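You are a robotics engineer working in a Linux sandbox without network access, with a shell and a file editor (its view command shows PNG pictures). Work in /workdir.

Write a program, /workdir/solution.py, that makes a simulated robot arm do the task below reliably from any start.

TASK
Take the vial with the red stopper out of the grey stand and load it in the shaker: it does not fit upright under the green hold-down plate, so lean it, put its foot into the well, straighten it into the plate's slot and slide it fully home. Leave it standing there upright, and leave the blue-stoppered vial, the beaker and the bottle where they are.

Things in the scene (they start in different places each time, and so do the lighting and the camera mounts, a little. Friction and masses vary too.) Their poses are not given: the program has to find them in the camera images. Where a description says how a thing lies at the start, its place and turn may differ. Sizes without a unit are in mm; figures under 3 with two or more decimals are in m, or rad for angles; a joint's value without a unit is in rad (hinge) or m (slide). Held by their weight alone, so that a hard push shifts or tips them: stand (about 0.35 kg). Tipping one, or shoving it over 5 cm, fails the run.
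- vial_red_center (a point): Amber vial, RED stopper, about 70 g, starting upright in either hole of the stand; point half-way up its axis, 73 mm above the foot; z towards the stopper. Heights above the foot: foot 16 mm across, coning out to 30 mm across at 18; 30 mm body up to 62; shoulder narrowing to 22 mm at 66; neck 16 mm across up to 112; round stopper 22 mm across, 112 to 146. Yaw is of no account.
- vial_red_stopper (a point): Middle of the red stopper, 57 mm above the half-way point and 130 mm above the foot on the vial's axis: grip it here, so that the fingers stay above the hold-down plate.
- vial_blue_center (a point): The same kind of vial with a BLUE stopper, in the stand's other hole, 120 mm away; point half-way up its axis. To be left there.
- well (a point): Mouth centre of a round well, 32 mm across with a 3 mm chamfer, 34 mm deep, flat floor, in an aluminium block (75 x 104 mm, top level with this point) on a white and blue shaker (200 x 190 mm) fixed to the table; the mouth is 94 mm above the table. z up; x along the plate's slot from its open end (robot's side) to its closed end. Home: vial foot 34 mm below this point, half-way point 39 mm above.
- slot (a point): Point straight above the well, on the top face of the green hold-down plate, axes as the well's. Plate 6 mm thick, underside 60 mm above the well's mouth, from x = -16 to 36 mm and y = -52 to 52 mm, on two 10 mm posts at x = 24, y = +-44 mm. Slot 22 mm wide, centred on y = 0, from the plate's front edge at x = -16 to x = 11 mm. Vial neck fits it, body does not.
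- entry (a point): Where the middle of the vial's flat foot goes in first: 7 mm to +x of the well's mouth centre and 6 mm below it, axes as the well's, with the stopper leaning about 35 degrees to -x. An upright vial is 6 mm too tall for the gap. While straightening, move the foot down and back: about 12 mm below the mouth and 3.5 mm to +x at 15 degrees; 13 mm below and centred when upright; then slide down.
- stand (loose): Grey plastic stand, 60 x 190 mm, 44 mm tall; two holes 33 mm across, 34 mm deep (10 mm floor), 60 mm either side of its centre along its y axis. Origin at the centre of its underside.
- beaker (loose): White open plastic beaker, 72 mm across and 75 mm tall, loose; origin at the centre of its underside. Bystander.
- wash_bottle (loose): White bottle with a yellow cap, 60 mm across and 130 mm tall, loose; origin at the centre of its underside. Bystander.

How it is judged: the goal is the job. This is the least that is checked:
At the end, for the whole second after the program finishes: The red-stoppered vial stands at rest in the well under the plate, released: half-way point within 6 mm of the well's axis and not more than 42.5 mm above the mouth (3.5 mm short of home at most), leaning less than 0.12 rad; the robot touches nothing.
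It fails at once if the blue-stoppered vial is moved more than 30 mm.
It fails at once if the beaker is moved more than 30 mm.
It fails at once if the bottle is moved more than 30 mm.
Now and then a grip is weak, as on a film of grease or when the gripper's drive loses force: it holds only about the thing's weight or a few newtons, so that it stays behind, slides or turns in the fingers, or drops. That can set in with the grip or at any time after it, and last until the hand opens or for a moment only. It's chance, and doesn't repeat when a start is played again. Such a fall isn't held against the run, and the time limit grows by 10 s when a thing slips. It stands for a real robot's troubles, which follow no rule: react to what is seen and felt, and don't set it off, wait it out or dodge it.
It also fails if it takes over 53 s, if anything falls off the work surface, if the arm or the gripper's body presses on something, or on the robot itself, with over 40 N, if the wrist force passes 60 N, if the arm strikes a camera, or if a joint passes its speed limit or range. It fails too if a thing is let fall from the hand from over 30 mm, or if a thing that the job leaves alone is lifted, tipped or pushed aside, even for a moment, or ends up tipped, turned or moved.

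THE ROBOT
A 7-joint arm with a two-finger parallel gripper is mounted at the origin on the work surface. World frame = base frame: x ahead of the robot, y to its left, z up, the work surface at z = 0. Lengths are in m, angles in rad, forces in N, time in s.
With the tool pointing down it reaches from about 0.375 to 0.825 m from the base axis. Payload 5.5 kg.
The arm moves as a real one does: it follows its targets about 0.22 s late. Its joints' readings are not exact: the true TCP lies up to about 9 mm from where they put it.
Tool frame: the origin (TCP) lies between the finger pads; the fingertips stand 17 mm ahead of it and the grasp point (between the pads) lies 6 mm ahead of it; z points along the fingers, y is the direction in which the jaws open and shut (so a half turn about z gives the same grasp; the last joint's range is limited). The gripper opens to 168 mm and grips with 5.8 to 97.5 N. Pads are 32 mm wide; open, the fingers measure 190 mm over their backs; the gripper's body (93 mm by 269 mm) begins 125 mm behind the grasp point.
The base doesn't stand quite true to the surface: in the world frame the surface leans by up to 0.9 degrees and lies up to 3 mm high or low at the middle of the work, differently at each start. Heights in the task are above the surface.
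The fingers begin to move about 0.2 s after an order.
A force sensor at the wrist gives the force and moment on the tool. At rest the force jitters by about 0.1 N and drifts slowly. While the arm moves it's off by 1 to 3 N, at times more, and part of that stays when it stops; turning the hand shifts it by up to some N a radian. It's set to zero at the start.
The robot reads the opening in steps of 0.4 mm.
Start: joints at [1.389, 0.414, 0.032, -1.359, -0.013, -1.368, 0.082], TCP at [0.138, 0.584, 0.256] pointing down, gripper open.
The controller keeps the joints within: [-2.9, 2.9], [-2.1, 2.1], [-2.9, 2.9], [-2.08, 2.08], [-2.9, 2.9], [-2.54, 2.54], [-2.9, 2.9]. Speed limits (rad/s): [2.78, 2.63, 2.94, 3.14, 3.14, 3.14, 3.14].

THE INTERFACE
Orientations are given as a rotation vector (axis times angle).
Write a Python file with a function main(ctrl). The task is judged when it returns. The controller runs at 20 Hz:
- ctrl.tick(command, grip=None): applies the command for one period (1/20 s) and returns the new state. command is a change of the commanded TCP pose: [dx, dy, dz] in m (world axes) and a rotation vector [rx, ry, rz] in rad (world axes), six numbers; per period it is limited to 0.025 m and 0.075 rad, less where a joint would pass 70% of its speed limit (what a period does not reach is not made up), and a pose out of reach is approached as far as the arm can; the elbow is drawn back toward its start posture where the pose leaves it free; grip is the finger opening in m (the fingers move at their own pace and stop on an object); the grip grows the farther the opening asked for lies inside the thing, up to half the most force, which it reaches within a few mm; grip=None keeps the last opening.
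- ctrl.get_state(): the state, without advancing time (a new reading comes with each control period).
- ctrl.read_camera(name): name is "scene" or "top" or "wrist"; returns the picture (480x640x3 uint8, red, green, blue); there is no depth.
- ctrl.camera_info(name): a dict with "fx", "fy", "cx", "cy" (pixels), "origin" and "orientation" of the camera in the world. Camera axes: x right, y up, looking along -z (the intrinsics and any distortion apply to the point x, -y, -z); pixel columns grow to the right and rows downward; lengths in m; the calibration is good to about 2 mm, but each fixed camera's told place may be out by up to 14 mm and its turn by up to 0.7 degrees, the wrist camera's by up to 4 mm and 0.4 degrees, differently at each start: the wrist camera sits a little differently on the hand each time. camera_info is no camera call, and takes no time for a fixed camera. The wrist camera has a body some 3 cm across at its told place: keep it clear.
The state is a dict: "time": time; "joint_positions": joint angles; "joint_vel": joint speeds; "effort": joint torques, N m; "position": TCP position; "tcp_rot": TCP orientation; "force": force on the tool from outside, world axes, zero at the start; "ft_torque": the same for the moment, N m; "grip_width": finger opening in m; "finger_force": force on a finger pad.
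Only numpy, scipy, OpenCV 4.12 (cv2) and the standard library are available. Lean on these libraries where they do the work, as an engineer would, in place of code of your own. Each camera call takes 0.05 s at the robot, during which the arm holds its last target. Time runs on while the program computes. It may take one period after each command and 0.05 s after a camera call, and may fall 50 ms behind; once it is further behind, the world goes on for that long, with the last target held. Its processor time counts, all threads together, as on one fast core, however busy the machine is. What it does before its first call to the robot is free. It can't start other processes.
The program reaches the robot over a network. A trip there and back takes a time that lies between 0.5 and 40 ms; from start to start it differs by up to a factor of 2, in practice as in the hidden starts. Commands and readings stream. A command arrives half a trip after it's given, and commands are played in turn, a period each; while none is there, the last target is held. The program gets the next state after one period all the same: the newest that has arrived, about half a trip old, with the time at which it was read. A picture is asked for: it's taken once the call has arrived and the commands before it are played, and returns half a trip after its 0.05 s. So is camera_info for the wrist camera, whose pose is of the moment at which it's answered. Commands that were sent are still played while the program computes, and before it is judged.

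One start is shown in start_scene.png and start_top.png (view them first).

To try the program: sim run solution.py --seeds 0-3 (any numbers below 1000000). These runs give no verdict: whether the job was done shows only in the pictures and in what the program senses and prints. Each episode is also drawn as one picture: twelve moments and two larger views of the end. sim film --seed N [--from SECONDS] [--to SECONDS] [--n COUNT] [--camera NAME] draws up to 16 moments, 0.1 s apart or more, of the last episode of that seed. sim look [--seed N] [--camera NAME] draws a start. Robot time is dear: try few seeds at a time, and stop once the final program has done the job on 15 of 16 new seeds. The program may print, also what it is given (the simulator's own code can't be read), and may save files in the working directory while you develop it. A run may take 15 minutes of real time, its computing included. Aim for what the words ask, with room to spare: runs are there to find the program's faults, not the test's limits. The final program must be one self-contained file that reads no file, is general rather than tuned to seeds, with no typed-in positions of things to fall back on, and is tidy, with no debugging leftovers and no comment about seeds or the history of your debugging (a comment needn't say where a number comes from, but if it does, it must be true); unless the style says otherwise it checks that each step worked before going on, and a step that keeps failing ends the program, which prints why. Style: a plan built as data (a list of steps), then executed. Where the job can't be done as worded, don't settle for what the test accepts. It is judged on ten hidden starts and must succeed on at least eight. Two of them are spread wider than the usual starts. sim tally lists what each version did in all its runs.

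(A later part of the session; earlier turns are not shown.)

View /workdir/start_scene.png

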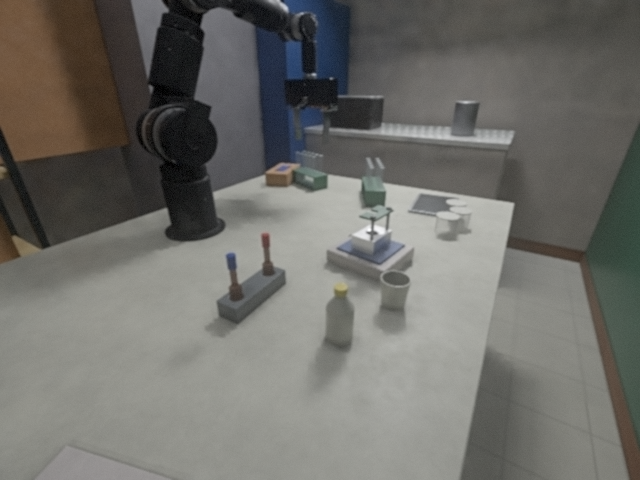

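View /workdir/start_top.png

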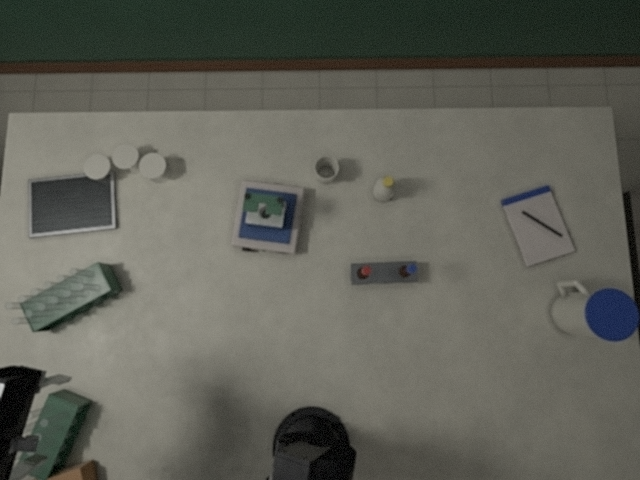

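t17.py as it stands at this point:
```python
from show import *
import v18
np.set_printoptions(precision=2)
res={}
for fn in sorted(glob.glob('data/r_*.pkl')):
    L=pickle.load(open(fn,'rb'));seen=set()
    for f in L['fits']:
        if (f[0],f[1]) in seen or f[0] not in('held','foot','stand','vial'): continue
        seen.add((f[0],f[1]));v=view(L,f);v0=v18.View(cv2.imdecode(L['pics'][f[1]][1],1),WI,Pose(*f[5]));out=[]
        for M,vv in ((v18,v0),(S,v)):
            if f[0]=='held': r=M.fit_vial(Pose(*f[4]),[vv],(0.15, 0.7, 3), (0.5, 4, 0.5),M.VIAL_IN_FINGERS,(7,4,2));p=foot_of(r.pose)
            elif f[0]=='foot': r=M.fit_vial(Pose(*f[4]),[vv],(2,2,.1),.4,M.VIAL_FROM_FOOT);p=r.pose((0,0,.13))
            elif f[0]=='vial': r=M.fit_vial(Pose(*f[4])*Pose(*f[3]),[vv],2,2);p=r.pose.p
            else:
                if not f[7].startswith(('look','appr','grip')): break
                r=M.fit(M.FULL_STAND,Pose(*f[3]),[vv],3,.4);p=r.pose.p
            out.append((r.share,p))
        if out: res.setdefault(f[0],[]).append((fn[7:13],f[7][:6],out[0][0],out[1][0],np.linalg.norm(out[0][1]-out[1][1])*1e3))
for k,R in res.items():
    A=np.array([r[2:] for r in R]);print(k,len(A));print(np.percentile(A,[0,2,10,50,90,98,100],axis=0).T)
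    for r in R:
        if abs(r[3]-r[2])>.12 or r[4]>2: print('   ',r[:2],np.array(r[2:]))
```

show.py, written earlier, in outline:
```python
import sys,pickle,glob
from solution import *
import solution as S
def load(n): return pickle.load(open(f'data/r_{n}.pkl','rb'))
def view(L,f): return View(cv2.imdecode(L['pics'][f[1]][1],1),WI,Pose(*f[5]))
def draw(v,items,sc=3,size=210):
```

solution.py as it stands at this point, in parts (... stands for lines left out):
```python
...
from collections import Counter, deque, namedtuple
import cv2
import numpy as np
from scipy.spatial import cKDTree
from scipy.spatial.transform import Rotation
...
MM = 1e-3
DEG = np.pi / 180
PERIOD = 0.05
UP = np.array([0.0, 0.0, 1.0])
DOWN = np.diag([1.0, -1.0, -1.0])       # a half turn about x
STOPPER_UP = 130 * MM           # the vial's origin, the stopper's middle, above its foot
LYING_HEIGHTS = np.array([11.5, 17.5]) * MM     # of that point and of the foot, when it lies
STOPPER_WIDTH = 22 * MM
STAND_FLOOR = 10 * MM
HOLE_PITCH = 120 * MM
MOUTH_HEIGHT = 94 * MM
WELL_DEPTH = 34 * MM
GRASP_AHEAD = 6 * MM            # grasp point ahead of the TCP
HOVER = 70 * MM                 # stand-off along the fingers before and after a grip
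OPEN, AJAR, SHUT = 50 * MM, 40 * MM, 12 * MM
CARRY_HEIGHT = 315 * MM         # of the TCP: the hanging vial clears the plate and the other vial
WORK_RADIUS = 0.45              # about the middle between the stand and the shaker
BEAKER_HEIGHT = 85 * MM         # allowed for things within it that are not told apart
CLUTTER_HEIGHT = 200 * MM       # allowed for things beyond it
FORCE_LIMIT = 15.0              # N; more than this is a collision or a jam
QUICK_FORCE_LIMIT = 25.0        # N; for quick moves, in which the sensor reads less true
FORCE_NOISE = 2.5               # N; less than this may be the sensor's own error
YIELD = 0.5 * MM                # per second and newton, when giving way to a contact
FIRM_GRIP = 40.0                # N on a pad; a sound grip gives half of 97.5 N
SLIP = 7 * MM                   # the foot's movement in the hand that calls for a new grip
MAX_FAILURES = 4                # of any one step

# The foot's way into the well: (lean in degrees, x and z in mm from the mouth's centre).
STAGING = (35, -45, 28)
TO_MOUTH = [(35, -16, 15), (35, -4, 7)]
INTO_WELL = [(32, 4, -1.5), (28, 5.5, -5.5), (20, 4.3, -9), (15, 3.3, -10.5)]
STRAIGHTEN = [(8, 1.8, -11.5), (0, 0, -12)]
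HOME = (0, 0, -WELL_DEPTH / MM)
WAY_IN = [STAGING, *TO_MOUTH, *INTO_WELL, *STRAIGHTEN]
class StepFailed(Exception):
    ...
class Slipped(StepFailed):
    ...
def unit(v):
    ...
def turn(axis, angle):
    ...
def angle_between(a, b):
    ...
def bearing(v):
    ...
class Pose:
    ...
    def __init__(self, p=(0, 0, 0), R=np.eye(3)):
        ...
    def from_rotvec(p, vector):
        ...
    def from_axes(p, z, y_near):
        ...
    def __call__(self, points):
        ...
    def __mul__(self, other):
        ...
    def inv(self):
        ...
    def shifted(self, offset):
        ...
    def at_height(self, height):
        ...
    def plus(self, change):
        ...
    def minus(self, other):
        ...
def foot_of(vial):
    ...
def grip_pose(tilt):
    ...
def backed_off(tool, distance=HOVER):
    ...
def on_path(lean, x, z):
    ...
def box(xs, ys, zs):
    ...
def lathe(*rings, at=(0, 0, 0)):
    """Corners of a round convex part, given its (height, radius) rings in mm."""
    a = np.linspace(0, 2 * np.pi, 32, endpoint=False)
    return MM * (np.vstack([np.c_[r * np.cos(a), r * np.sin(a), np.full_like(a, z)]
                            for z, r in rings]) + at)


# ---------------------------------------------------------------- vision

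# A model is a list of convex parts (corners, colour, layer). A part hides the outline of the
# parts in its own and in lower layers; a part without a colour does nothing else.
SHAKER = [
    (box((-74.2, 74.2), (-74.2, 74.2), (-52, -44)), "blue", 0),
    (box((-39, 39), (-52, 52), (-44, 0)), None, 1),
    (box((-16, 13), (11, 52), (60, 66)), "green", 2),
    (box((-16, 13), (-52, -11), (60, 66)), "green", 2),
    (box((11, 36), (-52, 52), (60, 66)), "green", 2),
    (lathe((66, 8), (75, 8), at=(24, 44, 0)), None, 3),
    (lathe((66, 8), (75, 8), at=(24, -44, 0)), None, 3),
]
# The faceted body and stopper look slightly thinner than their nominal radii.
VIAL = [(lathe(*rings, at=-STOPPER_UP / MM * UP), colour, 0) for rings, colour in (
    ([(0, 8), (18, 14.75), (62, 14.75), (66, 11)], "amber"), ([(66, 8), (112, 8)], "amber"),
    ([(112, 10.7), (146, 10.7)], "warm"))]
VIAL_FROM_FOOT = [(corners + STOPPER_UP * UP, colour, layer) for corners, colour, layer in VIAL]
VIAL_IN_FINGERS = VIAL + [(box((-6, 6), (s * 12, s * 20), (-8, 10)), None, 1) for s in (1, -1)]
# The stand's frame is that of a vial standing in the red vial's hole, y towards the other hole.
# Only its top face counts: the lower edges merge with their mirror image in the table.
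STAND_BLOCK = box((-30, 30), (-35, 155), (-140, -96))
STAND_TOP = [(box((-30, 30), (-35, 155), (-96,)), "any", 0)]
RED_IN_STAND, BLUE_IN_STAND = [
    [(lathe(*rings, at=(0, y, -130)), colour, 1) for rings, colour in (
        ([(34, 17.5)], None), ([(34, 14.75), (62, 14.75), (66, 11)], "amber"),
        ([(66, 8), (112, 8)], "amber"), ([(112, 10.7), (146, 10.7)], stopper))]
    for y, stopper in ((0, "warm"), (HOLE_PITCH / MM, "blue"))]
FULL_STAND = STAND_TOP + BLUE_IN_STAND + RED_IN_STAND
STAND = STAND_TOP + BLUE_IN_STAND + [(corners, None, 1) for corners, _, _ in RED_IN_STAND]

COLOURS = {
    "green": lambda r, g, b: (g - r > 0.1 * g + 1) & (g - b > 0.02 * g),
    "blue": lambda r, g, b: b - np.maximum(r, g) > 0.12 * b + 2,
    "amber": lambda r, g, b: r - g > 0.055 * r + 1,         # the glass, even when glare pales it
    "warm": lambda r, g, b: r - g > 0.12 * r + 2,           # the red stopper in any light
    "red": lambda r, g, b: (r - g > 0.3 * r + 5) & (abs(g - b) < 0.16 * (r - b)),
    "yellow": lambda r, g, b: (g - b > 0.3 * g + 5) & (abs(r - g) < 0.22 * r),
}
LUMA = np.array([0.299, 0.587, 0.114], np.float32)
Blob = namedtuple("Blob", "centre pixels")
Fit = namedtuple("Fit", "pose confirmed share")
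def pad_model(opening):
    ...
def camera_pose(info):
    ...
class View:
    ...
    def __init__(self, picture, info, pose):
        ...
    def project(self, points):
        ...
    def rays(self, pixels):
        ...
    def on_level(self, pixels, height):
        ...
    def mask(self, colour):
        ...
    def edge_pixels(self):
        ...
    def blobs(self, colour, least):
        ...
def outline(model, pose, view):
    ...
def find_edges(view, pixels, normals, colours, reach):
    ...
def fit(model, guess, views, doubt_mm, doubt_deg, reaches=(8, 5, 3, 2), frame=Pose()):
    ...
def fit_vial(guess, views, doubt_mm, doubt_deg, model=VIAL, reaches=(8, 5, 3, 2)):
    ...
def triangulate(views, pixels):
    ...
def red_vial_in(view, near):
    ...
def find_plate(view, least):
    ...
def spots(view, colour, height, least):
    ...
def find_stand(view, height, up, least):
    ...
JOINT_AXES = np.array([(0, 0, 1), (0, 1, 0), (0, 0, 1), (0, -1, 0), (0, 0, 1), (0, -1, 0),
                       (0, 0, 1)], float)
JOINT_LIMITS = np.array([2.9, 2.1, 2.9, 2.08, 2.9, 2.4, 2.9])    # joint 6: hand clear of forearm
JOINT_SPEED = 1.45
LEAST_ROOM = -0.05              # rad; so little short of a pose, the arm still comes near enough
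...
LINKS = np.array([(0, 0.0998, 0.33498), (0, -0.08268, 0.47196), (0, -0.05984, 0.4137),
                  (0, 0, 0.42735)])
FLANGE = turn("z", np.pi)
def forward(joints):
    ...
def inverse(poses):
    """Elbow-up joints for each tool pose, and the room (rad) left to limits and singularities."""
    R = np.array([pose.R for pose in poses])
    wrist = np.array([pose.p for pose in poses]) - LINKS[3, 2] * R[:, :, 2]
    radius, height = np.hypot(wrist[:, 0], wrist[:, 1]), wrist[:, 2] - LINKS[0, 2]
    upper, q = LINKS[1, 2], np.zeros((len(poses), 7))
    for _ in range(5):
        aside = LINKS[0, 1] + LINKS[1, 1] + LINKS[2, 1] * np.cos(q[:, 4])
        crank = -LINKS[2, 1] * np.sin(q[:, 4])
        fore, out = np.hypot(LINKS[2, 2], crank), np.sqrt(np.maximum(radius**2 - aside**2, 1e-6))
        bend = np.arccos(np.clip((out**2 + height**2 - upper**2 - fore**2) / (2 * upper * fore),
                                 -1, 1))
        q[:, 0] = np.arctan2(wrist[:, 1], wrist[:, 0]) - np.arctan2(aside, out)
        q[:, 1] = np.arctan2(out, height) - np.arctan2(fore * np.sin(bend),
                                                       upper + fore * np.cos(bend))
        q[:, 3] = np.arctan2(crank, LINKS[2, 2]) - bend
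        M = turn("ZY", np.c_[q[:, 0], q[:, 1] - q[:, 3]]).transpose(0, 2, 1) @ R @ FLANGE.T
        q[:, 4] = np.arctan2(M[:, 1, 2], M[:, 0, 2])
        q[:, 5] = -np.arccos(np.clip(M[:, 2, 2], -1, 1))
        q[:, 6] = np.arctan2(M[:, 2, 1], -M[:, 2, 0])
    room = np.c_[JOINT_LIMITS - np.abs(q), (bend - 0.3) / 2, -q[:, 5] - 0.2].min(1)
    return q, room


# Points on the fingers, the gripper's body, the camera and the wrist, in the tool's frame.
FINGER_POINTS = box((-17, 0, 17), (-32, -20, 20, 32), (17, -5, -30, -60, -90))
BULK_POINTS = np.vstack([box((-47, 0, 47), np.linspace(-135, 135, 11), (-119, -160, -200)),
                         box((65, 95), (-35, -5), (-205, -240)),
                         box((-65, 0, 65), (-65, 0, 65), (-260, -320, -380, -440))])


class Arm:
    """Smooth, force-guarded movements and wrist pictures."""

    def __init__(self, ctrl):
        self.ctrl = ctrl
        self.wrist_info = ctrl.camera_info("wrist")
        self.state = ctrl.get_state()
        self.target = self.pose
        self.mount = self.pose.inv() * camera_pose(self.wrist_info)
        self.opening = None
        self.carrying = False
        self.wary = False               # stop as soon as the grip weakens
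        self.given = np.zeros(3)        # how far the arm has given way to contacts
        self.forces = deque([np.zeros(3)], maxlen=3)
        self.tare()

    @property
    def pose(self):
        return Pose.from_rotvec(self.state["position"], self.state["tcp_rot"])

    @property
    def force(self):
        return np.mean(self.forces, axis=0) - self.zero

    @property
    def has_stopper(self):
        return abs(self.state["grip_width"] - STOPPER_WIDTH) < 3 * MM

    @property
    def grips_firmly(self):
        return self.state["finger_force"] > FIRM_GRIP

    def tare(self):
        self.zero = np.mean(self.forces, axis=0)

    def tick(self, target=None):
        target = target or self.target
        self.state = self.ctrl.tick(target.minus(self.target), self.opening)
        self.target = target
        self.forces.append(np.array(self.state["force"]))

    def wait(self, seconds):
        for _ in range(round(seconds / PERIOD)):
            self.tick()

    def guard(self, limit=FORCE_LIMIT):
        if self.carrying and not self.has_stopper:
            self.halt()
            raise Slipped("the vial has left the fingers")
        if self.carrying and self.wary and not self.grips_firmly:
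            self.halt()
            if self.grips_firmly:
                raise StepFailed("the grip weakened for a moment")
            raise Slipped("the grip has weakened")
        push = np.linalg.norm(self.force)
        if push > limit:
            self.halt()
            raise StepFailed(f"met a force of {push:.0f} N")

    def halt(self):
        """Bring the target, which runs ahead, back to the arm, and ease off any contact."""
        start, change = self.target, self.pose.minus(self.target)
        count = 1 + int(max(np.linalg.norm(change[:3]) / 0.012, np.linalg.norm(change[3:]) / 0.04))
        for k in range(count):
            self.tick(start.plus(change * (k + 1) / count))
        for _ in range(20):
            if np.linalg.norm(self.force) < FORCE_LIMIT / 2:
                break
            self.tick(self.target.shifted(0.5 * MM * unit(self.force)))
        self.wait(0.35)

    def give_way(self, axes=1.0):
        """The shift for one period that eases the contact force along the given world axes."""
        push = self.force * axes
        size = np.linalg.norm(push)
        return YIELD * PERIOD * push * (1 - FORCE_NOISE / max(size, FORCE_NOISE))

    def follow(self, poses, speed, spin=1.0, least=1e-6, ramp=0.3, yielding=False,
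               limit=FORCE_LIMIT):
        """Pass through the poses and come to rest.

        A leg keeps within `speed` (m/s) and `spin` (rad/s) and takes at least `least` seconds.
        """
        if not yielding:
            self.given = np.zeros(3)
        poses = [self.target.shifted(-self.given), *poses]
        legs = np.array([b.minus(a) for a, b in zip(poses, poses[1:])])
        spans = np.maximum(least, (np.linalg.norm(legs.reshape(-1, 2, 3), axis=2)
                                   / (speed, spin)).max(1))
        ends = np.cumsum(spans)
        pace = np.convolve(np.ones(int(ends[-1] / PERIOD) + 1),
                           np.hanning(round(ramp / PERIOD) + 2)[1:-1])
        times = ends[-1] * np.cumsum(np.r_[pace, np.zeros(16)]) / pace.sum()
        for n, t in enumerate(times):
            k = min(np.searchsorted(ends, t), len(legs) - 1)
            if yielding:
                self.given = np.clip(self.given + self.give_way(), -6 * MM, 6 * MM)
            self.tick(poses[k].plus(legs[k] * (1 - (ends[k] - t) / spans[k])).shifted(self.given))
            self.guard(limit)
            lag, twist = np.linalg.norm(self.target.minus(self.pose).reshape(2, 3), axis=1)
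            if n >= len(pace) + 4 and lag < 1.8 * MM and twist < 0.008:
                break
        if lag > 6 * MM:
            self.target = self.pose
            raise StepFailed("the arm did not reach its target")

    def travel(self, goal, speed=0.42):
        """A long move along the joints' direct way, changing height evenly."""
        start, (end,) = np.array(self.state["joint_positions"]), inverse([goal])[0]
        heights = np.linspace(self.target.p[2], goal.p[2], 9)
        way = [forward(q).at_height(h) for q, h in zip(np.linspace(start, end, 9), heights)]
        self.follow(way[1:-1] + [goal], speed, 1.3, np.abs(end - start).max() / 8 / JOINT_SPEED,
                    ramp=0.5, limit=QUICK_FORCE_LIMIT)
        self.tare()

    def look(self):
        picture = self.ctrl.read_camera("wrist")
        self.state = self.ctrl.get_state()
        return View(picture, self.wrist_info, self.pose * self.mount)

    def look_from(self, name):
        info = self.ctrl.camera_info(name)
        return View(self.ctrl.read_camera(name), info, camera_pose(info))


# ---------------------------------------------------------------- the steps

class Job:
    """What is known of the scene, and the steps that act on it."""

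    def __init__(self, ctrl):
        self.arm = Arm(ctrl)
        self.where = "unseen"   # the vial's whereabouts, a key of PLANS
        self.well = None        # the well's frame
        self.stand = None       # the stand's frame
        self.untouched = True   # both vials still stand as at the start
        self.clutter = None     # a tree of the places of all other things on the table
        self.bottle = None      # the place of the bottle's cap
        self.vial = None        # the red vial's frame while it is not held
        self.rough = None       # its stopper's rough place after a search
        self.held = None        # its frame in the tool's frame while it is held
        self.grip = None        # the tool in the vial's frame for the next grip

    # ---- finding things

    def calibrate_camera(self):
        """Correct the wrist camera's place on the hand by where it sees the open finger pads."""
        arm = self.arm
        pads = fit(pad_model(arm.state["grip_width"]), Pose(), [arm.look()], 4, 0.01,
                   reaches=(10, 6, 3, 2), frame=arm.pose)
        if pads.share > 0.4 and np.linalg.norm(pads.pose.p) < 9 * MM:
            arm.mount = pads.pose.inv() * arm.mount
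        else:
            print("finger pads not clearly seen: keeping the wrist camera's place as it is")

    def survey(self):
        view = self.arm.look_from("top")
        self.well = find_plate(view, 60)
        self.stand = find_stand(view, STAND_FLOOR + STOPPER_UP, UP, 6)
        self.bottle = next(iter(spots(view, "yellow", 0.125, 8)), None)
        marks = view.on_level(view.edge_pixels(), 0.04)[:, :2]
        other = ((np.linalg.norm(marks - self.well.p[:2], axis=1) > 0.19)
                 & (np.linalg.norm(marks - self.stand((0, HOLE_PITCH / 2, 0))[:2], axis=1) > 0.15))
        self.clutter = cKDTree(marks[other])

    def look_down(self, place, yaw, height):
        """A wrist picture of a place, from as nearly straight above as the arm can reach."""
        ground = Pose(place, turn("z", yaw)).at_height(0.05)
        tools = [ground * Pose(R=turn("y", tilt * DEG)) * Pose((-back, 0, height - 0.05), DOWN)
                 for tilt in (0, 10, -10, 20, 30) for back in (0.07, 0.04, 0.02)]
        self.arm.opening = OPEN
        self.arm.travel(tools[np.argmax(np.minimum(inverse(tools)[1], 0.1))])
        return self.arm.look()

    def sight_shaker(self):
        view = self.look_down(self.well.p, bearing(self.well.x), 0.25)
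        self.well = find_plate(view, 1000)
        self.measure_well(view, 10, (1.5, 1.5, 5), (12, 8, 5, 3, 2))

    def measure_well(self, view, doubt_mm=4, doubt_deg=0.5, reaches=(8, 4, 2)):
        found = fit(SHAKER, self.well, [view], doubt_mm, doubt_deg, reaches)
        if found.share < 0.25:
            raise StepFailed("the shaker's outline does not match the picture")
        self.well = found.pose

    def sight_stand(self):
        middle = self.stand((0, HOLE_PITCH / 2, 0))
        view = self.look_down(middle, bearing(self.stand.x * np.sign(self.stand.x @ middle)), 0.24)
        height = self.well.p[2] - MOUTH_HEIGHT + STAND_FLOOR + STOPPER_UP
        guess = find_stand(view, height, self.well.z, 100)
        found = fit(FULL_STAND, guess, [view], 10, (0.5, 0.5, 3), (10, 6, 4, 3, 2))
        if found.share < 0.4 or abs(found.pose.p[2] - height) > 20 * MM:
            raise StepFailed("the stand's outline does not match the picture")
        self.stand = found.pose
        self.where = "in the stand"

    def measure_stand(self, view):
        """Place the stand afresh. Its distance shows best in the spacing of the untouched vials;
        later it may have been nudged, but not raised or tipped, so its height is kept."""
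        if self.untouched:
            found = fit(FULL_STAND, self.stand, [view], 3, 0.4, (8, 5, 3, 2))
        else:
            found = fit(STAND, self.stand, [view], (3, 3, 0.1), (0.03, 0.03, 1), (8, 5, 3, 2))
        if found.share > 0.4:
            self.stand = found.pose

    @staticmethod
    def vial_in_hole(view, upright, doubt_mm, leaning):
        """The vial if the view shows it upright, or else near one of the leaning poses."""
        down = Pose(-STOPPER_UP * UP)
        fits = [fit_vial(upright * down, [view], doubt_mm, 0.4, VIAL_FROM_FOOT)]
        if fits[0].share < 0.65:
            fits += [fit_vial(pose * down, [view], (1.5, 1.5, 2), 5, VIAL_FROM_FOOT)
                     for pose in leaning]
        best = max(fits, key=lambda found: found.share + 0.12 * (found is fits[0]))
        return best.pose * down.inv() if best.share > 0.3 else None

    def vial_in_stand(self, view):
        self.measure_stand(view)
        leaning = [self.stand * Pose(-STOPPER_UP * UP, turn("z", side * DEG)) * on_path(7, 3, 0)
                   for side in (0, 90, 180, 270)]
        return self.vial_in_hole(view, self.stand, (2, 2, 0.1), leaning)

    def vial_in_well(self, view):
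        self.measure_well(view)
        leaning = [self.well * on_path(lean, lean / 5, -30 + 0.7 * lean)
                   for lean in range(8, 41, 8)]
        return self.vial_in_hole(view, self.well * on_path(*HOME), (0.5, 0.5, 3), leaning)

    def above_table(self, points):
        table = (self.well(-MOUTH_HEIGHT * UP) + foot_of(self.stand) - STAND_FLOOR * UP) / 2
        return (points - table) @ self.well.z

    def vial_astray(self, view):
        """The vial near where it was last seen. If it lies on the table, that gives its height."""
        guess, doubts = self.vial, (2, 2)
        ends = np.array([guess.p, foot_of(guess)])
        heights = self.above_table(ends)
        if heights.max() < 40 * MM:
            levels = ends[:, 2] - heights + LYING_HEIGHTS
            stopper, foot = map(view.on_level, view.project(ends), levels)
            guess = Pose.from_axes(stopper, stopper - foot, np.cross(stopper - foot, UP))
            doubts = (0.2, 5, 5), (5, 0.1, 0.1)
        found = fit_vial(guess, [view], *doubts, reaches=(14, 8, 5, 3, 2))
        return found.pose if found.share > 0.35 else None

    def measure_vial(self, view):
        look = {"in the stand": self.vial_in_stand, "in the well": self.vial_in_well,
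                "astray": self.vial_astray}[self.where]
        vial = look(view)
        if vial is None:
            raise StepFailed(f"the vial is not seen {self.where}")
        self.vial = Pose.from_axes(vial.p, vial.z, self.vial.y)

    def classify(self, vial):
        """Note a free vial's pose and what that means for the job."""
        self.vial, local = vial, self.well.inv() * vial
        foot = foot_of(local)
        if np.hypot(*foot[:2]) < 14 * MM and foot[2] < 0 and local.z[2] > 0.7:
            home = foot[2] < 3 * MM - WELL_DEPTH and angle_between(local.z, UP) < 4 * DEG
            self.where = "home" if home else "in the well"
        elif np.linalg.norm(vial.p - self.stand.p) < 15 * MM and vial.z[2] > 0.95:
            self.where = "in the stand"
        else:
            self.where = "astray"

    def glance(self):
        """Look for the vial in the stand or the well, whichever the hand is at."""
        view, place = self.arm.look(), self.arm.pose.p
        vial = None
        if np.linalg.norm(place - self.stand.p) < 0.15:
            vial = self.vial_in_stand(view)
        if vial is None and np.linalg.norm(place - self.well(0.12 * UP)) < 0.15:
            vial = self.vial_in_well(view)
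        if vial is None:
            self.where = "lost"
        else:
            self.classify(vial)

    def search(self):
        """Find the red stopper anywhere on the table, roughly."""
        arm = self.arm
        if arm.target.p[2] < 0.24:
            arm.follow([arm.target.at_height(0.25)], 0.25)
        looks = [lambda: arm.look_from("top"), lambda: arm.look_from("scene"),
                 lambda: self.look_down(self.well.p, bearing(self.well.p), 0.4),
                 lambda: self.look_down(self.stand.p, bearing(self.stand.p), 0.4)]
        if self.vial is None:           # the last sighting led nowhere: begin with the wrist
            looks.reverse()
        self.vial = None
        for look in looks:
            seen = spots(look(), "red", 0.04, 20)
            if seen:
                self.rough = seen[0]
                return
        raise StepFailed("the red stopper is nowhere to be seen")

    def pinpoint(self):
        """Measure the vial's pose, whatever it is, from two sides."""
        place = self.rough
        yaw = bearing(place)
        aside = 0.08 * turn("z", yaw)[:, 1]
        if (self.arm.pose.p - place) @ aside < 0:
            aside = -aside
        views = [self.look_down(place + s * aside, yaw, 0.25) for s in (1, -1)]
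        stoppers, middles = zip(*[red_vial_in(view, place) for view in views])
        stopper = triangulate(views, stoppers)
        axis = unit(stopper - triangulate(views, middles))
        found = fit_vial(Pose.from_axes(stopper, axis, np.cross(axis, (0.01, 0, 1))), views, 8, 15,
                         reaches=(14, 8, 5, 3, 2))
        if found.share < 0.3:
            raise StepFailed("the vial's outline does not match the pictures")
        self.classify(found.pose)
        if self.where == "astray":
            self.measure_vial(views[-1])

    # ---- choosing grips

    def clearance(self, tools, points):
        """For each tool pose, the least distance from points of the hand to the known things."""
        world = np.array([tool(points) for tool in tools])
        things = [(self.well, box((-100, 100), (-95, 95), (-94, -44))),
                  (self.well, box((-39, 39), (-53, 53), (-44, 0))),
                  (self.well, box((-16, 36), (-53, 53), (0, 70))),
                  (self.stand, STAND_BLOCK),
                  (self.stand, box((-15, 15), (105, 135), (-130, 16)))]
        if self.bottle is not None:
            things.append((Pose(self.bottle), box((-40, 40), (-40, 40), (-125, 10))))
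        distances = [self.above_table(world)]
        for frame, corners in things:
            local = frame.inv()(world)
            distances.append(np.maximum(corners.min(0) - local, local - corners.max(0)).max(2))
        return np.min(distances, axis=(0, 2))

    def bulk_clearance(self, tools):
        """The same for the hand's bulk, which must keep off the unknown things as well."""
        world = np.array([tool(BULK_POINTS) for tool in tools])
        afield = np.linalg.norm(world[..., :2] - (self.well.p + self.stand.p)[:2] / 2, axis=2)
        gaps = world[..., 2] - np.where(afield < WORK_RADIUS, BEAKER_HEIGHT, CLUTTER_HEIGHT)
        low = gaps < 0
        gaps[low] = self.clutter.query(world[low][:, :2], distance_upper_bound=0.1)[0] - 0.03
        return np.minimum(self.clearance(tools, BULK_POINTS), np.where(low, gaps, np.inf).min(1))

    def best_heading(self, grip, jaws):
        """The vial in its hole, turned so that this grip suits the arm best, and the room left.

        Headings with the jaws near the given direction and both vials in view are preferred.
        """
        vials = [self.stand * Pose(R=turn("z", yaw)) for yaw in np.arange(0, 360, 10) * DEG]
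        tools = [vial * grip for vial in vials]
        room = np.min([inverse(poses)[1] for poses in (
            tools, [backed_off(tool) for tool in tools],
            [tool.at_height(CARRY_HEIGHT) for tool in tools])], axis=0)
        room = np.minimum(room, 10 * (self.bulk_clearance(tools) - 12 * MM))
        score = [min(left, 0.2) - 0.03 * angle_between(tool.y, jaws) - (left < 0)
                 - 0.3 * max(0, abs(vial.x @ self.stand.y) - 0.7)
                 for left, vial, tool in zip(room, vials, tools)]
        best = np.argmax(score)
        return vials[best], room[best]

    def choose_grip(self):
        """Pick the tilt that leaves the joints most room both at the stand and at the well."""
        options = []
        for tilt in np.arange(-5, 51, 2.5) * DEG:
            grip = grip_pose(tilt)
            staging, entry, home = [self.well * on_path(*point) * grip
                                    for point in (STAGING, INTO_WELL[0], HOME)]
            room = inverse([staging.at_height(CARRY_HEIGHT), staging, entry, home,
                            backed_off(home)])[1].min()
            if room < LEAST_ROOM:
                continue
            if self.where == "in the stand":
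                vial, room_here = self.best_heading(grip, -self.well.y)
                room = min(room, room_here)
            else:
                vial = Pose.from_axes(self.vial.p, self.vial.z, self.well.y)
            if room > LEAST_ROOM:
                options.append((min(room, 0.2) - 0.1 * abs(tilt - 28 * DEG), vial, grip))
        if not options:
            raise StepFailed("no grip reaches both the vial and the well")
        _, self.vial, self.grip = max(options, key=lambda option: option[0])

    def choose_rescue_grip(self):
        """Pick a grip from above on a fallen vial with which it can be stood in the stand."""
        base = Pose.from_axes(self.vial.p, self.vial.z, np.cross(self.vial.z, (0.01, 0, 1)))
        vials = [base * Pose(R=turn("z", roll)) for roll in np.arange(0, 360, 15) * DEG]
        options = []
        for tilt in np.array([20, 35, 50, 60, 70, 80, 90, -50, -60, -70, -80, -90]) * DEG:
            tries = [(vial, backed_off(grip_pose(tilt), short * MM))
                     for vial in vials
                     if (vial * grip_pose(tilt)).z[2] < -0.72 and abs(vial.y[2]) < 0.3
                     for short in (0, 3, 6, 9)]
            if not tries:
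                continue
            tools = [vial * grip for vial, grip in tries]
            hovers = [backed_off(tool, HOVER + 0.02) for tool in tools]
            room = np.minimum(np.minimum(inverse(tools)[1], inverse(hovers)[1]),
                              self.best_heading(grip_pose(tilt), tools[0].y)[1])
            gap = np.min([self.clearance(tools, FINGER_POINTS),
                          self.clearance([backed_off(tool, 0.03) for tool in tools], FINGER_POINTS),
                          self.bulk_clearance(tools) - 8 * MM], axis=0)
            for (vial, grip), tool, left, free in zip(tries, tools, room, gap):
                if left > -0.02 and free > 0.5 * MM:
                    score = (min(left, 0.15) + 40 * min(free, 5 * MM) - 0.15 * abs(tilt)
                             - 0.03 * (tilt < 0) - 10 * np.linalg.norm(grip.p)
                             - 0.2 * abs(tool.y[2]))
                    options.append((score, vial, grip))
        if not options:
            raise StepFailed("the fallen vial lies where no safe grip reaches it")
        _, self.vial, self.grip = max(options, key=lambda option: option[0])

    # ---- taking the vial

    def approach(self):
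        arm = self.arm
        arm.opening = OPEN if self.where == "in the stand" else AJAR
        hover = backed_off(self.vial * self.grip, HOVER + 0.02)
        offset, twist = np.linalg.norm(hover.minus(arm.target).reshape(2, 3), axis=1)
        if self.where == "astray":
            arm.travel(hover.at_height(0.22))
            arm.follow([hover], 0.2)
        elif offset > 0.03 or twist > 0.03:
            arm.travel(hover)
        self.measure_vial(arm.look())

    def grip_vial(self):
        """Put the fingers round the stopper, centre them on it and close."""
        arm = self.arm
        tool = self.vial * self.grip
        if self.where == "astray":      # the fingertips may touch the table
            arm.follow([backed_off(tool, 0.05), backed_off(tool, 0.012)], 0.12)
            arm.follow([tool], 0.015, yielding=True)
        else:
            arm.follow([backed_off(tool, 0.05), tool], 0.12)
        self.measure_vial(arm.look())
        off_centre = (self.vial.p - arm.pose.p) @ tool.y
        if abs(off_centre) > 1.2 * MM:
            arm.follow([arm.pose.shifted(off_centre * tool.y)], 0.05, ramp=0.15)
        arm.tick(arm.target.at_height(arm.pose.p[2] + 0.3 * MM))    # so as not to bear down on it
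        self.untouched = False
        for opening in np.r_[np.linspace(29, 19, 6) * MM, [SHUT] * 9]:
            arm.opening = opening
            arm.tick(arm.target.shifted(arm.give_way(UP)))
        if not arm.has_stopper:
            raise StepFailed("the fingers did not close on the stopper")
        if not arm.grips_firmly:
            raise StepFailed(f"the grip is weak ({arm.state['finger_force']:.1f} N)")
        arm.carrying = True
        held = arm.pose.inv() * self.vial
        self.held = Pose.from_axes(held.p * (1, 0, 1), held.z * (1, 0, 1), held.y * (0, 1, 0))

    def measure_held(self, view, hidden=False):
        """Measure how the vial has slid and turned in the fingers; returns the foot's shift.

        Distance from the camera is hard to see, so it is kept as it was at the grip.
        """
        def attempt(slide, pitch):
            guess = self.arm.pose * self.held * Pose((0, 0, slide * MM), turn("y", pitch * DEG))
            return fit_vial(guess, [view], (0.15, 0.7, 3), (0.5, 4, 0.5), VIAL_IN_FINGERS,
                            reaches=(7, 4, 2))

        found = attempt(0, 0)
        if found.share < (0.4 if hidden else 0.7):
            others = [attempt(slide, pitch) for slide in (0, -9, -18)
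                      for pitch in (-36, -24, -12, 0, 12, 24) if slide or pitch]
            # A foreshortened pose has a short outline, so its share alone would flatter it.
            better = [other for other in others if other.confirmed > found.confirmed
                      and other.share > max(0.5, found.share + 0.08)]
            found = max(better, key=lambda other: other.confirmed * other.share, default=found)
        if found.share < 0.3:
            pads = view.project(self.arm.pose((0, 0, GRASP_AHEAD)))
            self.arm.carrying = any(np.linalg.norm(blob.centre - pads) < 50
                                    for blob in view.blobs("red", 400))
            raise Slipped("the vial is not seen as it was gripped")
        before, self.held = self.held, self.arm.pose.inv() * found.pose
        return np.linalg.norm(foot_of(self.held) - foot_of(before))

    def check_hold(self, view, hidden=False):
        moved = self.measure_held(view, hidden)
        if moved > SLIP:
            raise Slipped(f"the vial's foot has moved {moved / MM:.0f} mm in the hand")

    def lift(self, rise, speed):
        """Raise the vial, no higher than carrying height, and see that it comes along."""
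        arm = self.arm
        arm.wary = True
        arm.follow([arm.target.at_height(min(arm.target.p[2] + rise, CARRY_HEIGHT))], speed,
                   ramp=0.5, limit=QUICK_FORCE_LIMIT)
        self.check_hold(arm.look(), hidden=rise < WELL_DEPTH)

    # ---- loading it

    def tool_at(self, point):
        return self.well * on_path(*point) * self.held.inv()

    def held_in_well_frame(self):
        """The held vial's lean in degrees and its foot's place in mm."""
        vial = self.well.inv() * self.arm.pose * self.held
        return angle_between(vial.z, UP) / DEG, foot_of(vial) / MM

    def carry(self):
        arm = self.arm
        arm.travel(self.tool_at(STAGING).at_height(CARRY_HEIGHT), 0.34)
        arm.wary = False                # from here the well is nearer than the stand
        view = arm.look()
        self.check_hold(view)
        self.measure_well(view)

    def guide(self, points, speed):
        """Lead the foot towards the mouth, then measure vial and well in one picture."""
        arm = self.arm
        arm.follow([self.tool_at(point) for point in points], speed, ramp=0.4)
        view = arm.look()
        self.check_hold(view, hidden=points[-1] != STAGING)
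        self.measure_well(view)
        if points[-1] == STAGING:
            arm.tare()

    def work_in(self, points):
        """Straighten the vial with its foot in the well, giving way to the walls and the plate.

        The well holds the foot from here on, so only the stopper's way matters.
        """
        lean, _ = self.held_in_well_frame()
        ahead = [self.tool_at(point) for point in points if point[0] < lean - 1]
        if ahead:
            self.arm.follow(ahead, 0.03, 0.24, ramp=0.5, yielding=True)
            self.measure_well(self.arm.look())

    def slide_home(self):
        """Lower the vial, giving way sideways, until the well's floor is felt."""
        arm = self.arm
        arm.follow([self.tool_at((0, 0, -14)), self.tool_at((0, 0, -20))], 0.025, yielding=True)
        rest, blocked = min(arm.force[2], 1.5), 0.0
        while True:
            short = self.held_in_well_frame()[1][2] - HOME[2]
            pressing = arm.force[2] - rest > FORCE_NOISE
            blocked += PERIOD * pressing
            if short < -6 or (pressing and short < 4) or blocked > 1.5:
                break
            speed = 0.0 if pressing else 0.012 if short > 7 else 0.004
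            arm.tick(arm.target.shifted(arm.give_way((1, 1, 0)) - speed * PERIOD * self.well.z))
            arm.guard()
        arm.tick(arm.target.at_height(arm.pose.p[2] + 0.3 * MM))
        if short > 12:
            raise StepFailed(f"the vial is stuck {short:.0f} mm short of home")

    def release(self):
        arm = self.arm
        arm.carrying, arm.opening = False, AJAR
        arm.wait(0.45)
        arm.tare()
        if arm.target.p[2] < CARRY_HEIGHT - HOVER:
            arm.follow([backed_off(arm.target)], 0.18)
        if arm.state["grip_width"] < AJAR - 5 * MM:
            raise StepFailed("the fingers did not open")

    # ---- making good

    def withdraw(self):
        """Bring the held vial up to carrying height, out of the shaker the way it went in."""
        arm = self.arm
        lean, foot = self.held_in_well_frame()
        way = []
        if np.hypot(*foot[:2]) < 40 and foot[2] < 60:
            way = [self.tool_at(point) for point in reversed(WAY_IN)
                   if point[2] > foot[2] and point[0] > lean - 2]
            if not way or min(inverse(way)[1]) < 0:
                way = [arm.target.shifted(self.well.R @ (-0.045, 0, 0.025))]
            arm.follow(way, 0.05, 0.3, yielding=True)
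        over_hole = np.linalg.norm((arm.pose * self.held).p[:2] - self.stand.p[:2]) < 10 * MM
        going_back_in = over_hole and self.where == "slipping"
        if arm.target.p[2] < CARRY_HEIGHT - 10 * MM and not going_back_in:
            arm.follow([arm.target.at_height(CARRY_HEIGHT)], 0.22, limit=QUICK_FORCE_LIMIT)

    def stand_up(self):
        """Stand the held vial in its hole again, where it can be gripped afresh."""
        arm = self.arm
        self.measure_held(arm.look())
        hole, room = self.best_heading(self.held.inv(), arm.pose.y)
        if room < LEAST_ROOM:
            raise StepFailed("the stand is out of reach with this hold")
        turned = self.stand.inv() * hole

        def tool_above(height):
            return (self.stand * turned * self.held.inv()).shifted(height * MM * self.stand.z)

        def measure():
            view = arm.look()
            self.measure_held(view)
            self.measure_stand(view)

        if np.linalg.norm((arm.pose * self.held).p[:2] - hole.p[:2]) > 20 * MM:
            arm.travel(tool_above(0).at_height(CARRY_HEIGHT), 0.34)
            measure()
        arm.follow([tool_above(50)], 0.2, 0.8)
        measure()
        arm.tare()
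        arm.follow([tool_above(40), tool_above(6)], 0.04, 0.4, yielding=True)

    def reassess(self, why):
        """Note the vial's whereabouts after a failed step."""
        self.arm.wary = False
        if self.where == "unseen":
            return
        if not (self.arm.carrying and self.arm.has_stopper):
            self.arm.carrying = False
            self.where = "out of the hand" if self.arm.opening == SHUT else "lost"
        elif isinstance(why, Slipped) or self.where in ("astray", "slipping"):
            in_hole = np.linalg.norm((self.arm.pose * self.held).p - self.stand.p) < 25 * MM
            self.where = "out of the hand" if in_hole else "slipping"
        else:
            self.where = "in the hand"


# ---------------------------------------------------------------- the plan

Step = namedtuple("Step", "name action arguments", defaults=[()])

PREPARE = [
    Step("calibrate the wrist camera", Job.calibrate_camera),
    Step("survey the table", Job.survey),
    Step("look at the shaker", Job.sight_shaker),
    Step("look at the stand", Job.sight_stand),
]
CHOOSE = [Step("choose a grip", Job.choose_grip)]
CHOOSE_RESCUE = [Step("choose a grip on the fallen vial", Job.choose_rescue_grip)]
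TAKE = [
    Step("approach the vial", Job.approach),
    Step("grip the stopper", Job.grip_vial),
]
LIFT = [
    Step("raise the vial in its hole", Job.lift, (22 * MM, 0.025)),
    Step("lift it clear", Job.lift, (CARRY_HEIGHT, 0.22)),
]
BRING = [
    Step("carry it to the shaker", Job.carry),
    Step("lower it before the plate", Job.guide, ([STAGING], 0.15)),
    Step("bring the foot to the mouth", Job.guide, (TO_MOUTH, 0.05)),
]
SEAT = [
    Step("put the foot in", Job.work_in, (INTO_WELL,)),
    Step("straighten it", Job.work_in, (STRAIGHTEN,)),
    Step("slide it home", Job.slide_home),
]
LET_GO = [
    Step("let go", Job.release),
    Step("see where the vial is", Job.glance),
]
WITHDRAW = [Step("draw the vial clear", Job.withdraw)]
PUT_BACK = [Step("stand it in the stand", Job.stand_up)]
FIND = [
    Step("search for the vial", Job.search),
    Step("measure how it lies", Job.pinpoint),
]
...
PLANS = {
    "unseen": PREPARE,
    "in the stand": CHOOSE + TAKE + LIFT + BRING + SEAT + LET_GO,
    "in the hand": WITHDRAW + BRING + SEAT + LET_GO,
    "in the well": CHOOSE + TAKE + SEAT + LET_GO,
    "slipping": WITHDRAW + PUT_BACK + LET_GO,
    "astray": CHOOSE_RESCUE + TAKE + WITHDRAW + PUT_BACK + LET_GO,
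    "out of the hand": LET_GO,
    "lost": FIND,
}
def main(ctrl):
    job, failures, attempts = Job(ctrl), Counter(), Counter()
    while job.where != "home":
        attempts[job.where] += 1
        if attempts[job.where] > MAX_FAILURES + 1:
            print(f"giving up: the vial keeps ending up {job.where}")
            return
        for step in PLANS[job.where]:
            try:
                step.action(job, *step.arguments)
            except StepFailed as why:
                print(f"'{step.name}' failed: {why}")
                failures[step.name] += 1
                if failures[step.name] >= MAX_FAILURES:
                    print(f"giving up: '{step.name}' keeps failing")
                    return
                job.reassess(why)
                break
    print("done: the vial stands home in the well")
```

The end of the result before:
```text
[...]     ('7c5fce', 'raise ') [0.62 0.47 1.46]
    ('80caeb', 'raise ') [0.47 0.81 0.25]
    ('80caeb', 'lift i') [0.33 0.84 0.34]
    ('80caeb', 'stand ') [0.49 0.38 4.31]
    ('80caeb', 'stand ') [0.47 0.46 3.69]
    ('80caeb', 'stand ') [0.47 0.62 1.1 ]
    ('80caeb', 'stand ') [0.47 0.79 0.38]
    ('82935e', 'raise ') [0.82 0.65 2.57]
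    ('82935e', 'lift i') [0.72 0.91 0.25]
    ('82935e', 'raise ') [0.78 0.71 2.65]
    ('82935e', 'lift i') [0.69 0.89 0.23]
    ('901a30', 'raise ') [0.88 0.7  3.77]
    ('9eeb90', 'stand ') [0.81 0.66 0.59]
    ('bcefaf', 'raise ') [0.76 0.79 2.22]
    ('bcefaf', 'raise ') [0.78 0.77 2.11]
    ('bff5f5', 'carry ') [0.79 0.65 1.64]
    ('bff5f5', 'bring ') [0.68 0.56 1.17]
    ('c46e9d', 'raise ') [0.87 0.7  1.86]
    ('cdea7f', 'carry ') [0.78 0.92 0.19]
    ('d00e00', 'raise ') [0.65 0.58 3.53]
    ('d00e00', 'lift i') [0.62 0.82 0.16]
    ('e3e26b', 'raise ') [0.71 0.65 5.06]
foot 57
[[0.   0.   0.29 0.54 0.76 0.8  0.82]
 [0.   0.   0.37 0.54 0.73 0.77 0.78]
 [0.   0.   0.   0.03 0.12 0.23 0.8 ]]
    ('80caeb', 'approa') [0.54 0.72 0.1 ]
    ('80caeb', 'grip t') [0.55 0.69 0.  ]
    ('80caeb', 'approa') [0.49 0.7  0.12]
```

```bash
cd /workdir && sed -i 's/r - g > 0.055 \* r + 1,         #/r - g > 0.035 * r + 5,         #/' solution.py && python3 t17.py; cat > t18.py <<'E'
from show import *
o=[]
for n,st in (('bff5f5','carry'),('bff5f5','bring'),('e3e26b','raise'),('901a30','raise'),('7c5fce','raise'),('3fad9e','bring'),('d00e00','raise'),('80caeb','lift')):
    L=load(n);f=[f for f in L['fits'] if f[0]=='held' and f[7].startswith(st)][0];v=view(L,f)
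    r=fit_vial(Pose(*f[4]),[v],(0.15, 0.7, 3), (0.5, 4, 0.5),VIAL_IN_FINGERS,(7,4,2))
    im=draw(v,[(VIAL_IN_FINGERS,r.pose)],3,170);cv2.putText(im,'%s %.2f moved %.1f'%(st,r.share,1e3*np.linalg.norm(foot_of(r.pose)-foot_of(Pose(*f[4])))),(5,20),0,.7,(0,0,255),2);o.append(im)
sheet(o,4)
E
python3 t18.py
```

View /workdir/m.png

```text
stand 122
[[0.6  0.66 0.72 0.84 0.92 0.95 0.96]
 [0.6  0.66 0.72 0.84 0.92 0.94 0.96]
 [0.   0.   0.   0.02 0.09 0.25 0.51]]
vial 128
[[0.39 0.49 0.65 0.78 0.9  0.96 0.97]
 [0.31 0.48 0.64 0.78 0.91 0.97 0.98]
 [0.   0.   0.02 0.12 0.35 0.84 3.07]]
    ('2f3dc7', 'see wh') [0.39 0.31 3.07]
held 179
[[ 0.    0.    0.62  0.78  0.84  0.9   0.95]
 [ 0.    0.    0.63  0.8   0.89  0.93  0.95]
 [ 0.    0.    0.01  0.07  0.32  2.05 16.21]]
    ('0b6f3d', 'lift i') [0.62 0.76 0.05]
    ('0bd57d', 'lower ') [0.69 0.87 0.16]
    ('2f3dc7', 'carry ') [ 0.26  0.21 16.21]
    ('47733b', 'raise ') [0.76 0.73 2.15]
    ('67b21b', 'raise ') [0.72 0.69 2.65]
    ('80caeb', 'raise ') [0.47 0.73 0.31]
    ('80caeb', 'lift i') [0.33 0.79 0.32]
    ('80caeb', 'stand ') [0.47 0.6  0.05]
    ('82935e', 'raise ') [0.82 0.64 1.97]
    ('82935e', 'lift i') [0.72 0.91 0.26]
    ('82935e', 'raise ') [0.78 0.7  2.15]
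    ('82935e', 'lift i') [0.69 0.89 0.23]
    ('d00e00', 'lift i') [0.62 0.84 0.16]
foot 57
[[0.   0.   0.29 0.54 0.76 0.8  0.82]
 [0.   0.   0.29 0.55 0.73 0.77 0.82]
 [0.   0.   0.   0.03 0.12 0.22 0.26]]
    ('80caeb', 'approa') [0.54 0.75 0.07]
    ('80caeb', 'grip t') [0.55 0.67 0.01]
    ('80caeb', 'approa') [0.49 0.7  0.1 ]
```

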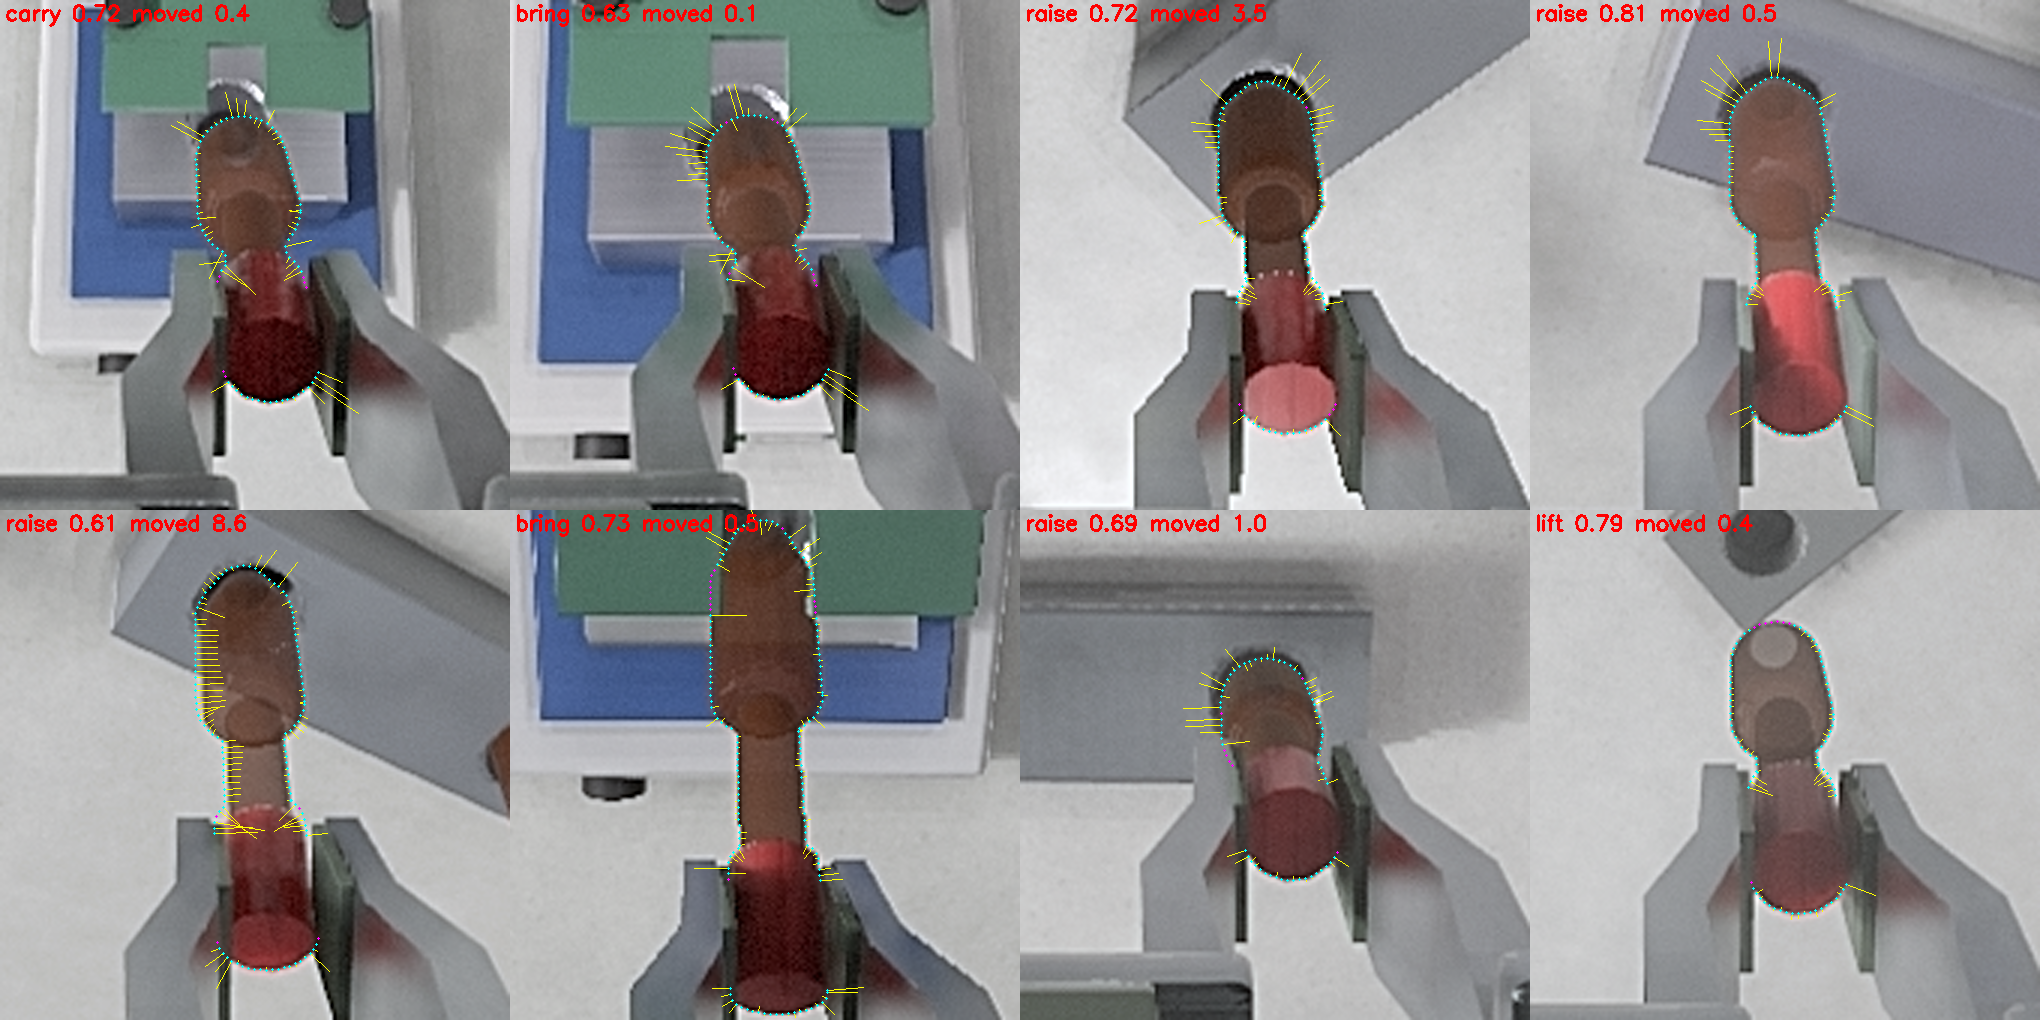

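```bash
cd /workdir && python3 - <<'E'
s=open('solution.py').read()
def rep(a,b):
    global s
    assert s.count(a)==1,a
    s=s.replace(a,b)
rep('''MAX_FAILURES = 4                # of any one step
''','''MAX_ROUNDS = 8                  # of any one plan
''')
rep('''        self.untouched = True ''','''        self.origin = None      # where the top camera saw the red stopper in the stand
        self.untouched = True ''')
rep('''        self.bottle = next(iter''','''        self.origin = self.stand.p
        self.bottle = next(iter''')
rep('''        later it may have been nudged, but not raised or tipped, so its height is kept."""
''','''        later it may have been nudged, but not raised or tipped, so its height is kept.
        Returns whether the stand was seen."""
''')
rep('''            self.stand = found.pose

    @staticmethod''','''            self.stand = found.pose
        return found.share > 0.4

    @staticmethod''')
rep('''            vial = self.vial_in_well(view)
        if vial is None:
''','''            vial = self.vial_in_well(view)
        if vial is None and self.vial is not None and self.above_table(self.vial.p) < 40 * MM:
            vial = self.vial_astray(view)
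        if vial is None:
''')
rep('''"""Look for the vial in the stand or the well, whichever the hand is at."""''','''"""Look for the vial where the hand is: in the stand, in the well or where it lay."""''')
rep('''    def stand_up(self):
''','''    def miss_from_above(self, height):
        """How far the stopper, held so high over its place in the stand, is beside that place."""
        seen = spots(self.arm.look_from("top"), "red", self.origin[2] + height, 6)
        misses = [(place - self.origin) * (1, 1, 0) for place in seen]
        return next((miss for miss in misses if np.linalg.norm(miss) < 25 * MM), np.zeros(3))

    def stand_up(self):
''')
rep('''            self.measure_held(view)
            self.measure_stand(view)

''','''            self.measure_held(view)
            return self.measure_stand(view)

''')
rep('''        measure()
        arm.tare()
        arm.follow([tool_above(40), tool_above(6)], 0.04, 0.4, yielding=True)
''','''        correction = np.zeros(3)
        if not measure():               # a level hand's camera looks over the stand
            correction = tool_above(50).p * (-1, -1, 0) + arm.pose.p * (1, 1, 0)
            correction -= self.miss_from_above(50 * MM)
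        arm.tare()
        heights = (40, 36, 32, 28, 6)   # slowly where the foot could land on the rim
        arm.follow([tool_above(height).shifted(correction) for height in heights], 0.045, 0.4,
                   least=0.25, yielding=True)
''')
rep('''Step = namedtuple("Step", "name action arguments", defaults=[()])''','''Step = namedtuple("Step", "name action arguments tries", defaults=[(), 3])''')
rep('''Job.grip_vial),''','''Job.grip_vial, tries=6),''')
rep('''> MAX_FAILURES + 1:''','''> MAX_ROUNDS:''')
rep('''>= MAX_FAILURES:''','''>= step.tries:''')
open('solution.py','w').write(s)
E
cat > t19.py <<'E'
from show import *
o=[]
class A: pass
for n,st in (('2f3dc7','carry'),('82935e','carry'),('80caeb','lift'),('dd266b','carry')):
    L=load(n);f=[f for f in L['fits'] if f[0]=='held' and f[7].startswith(st)][0];v=view(L,f);s=L['pics'][f[1]][2]
    j=Job.__new__(Job);j.arm=A();j.arm.pose=Pose.from_rotvec(s['position'],s['tcp_rot']);j.held=j.arm.pose.inv()*Pose(*f[4])
    try: m=j.measure_held(v)*1e3
    except Slipped as e: m=-1;print(e,j.arm.carrying)
    im=draw(v,[(VIAL_IN_FINGERS,j.arm.pose*j.held)],3,170);cv2.putText(im,'%s moved %.1f'%(st,m),(5,20),0,.7,(0,0,255),2);o.append(im)
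sheet(o,4)
E
python3 t19.py
```

View /workdir/m.png

```text
the vial is not seen as it was gripped False
```

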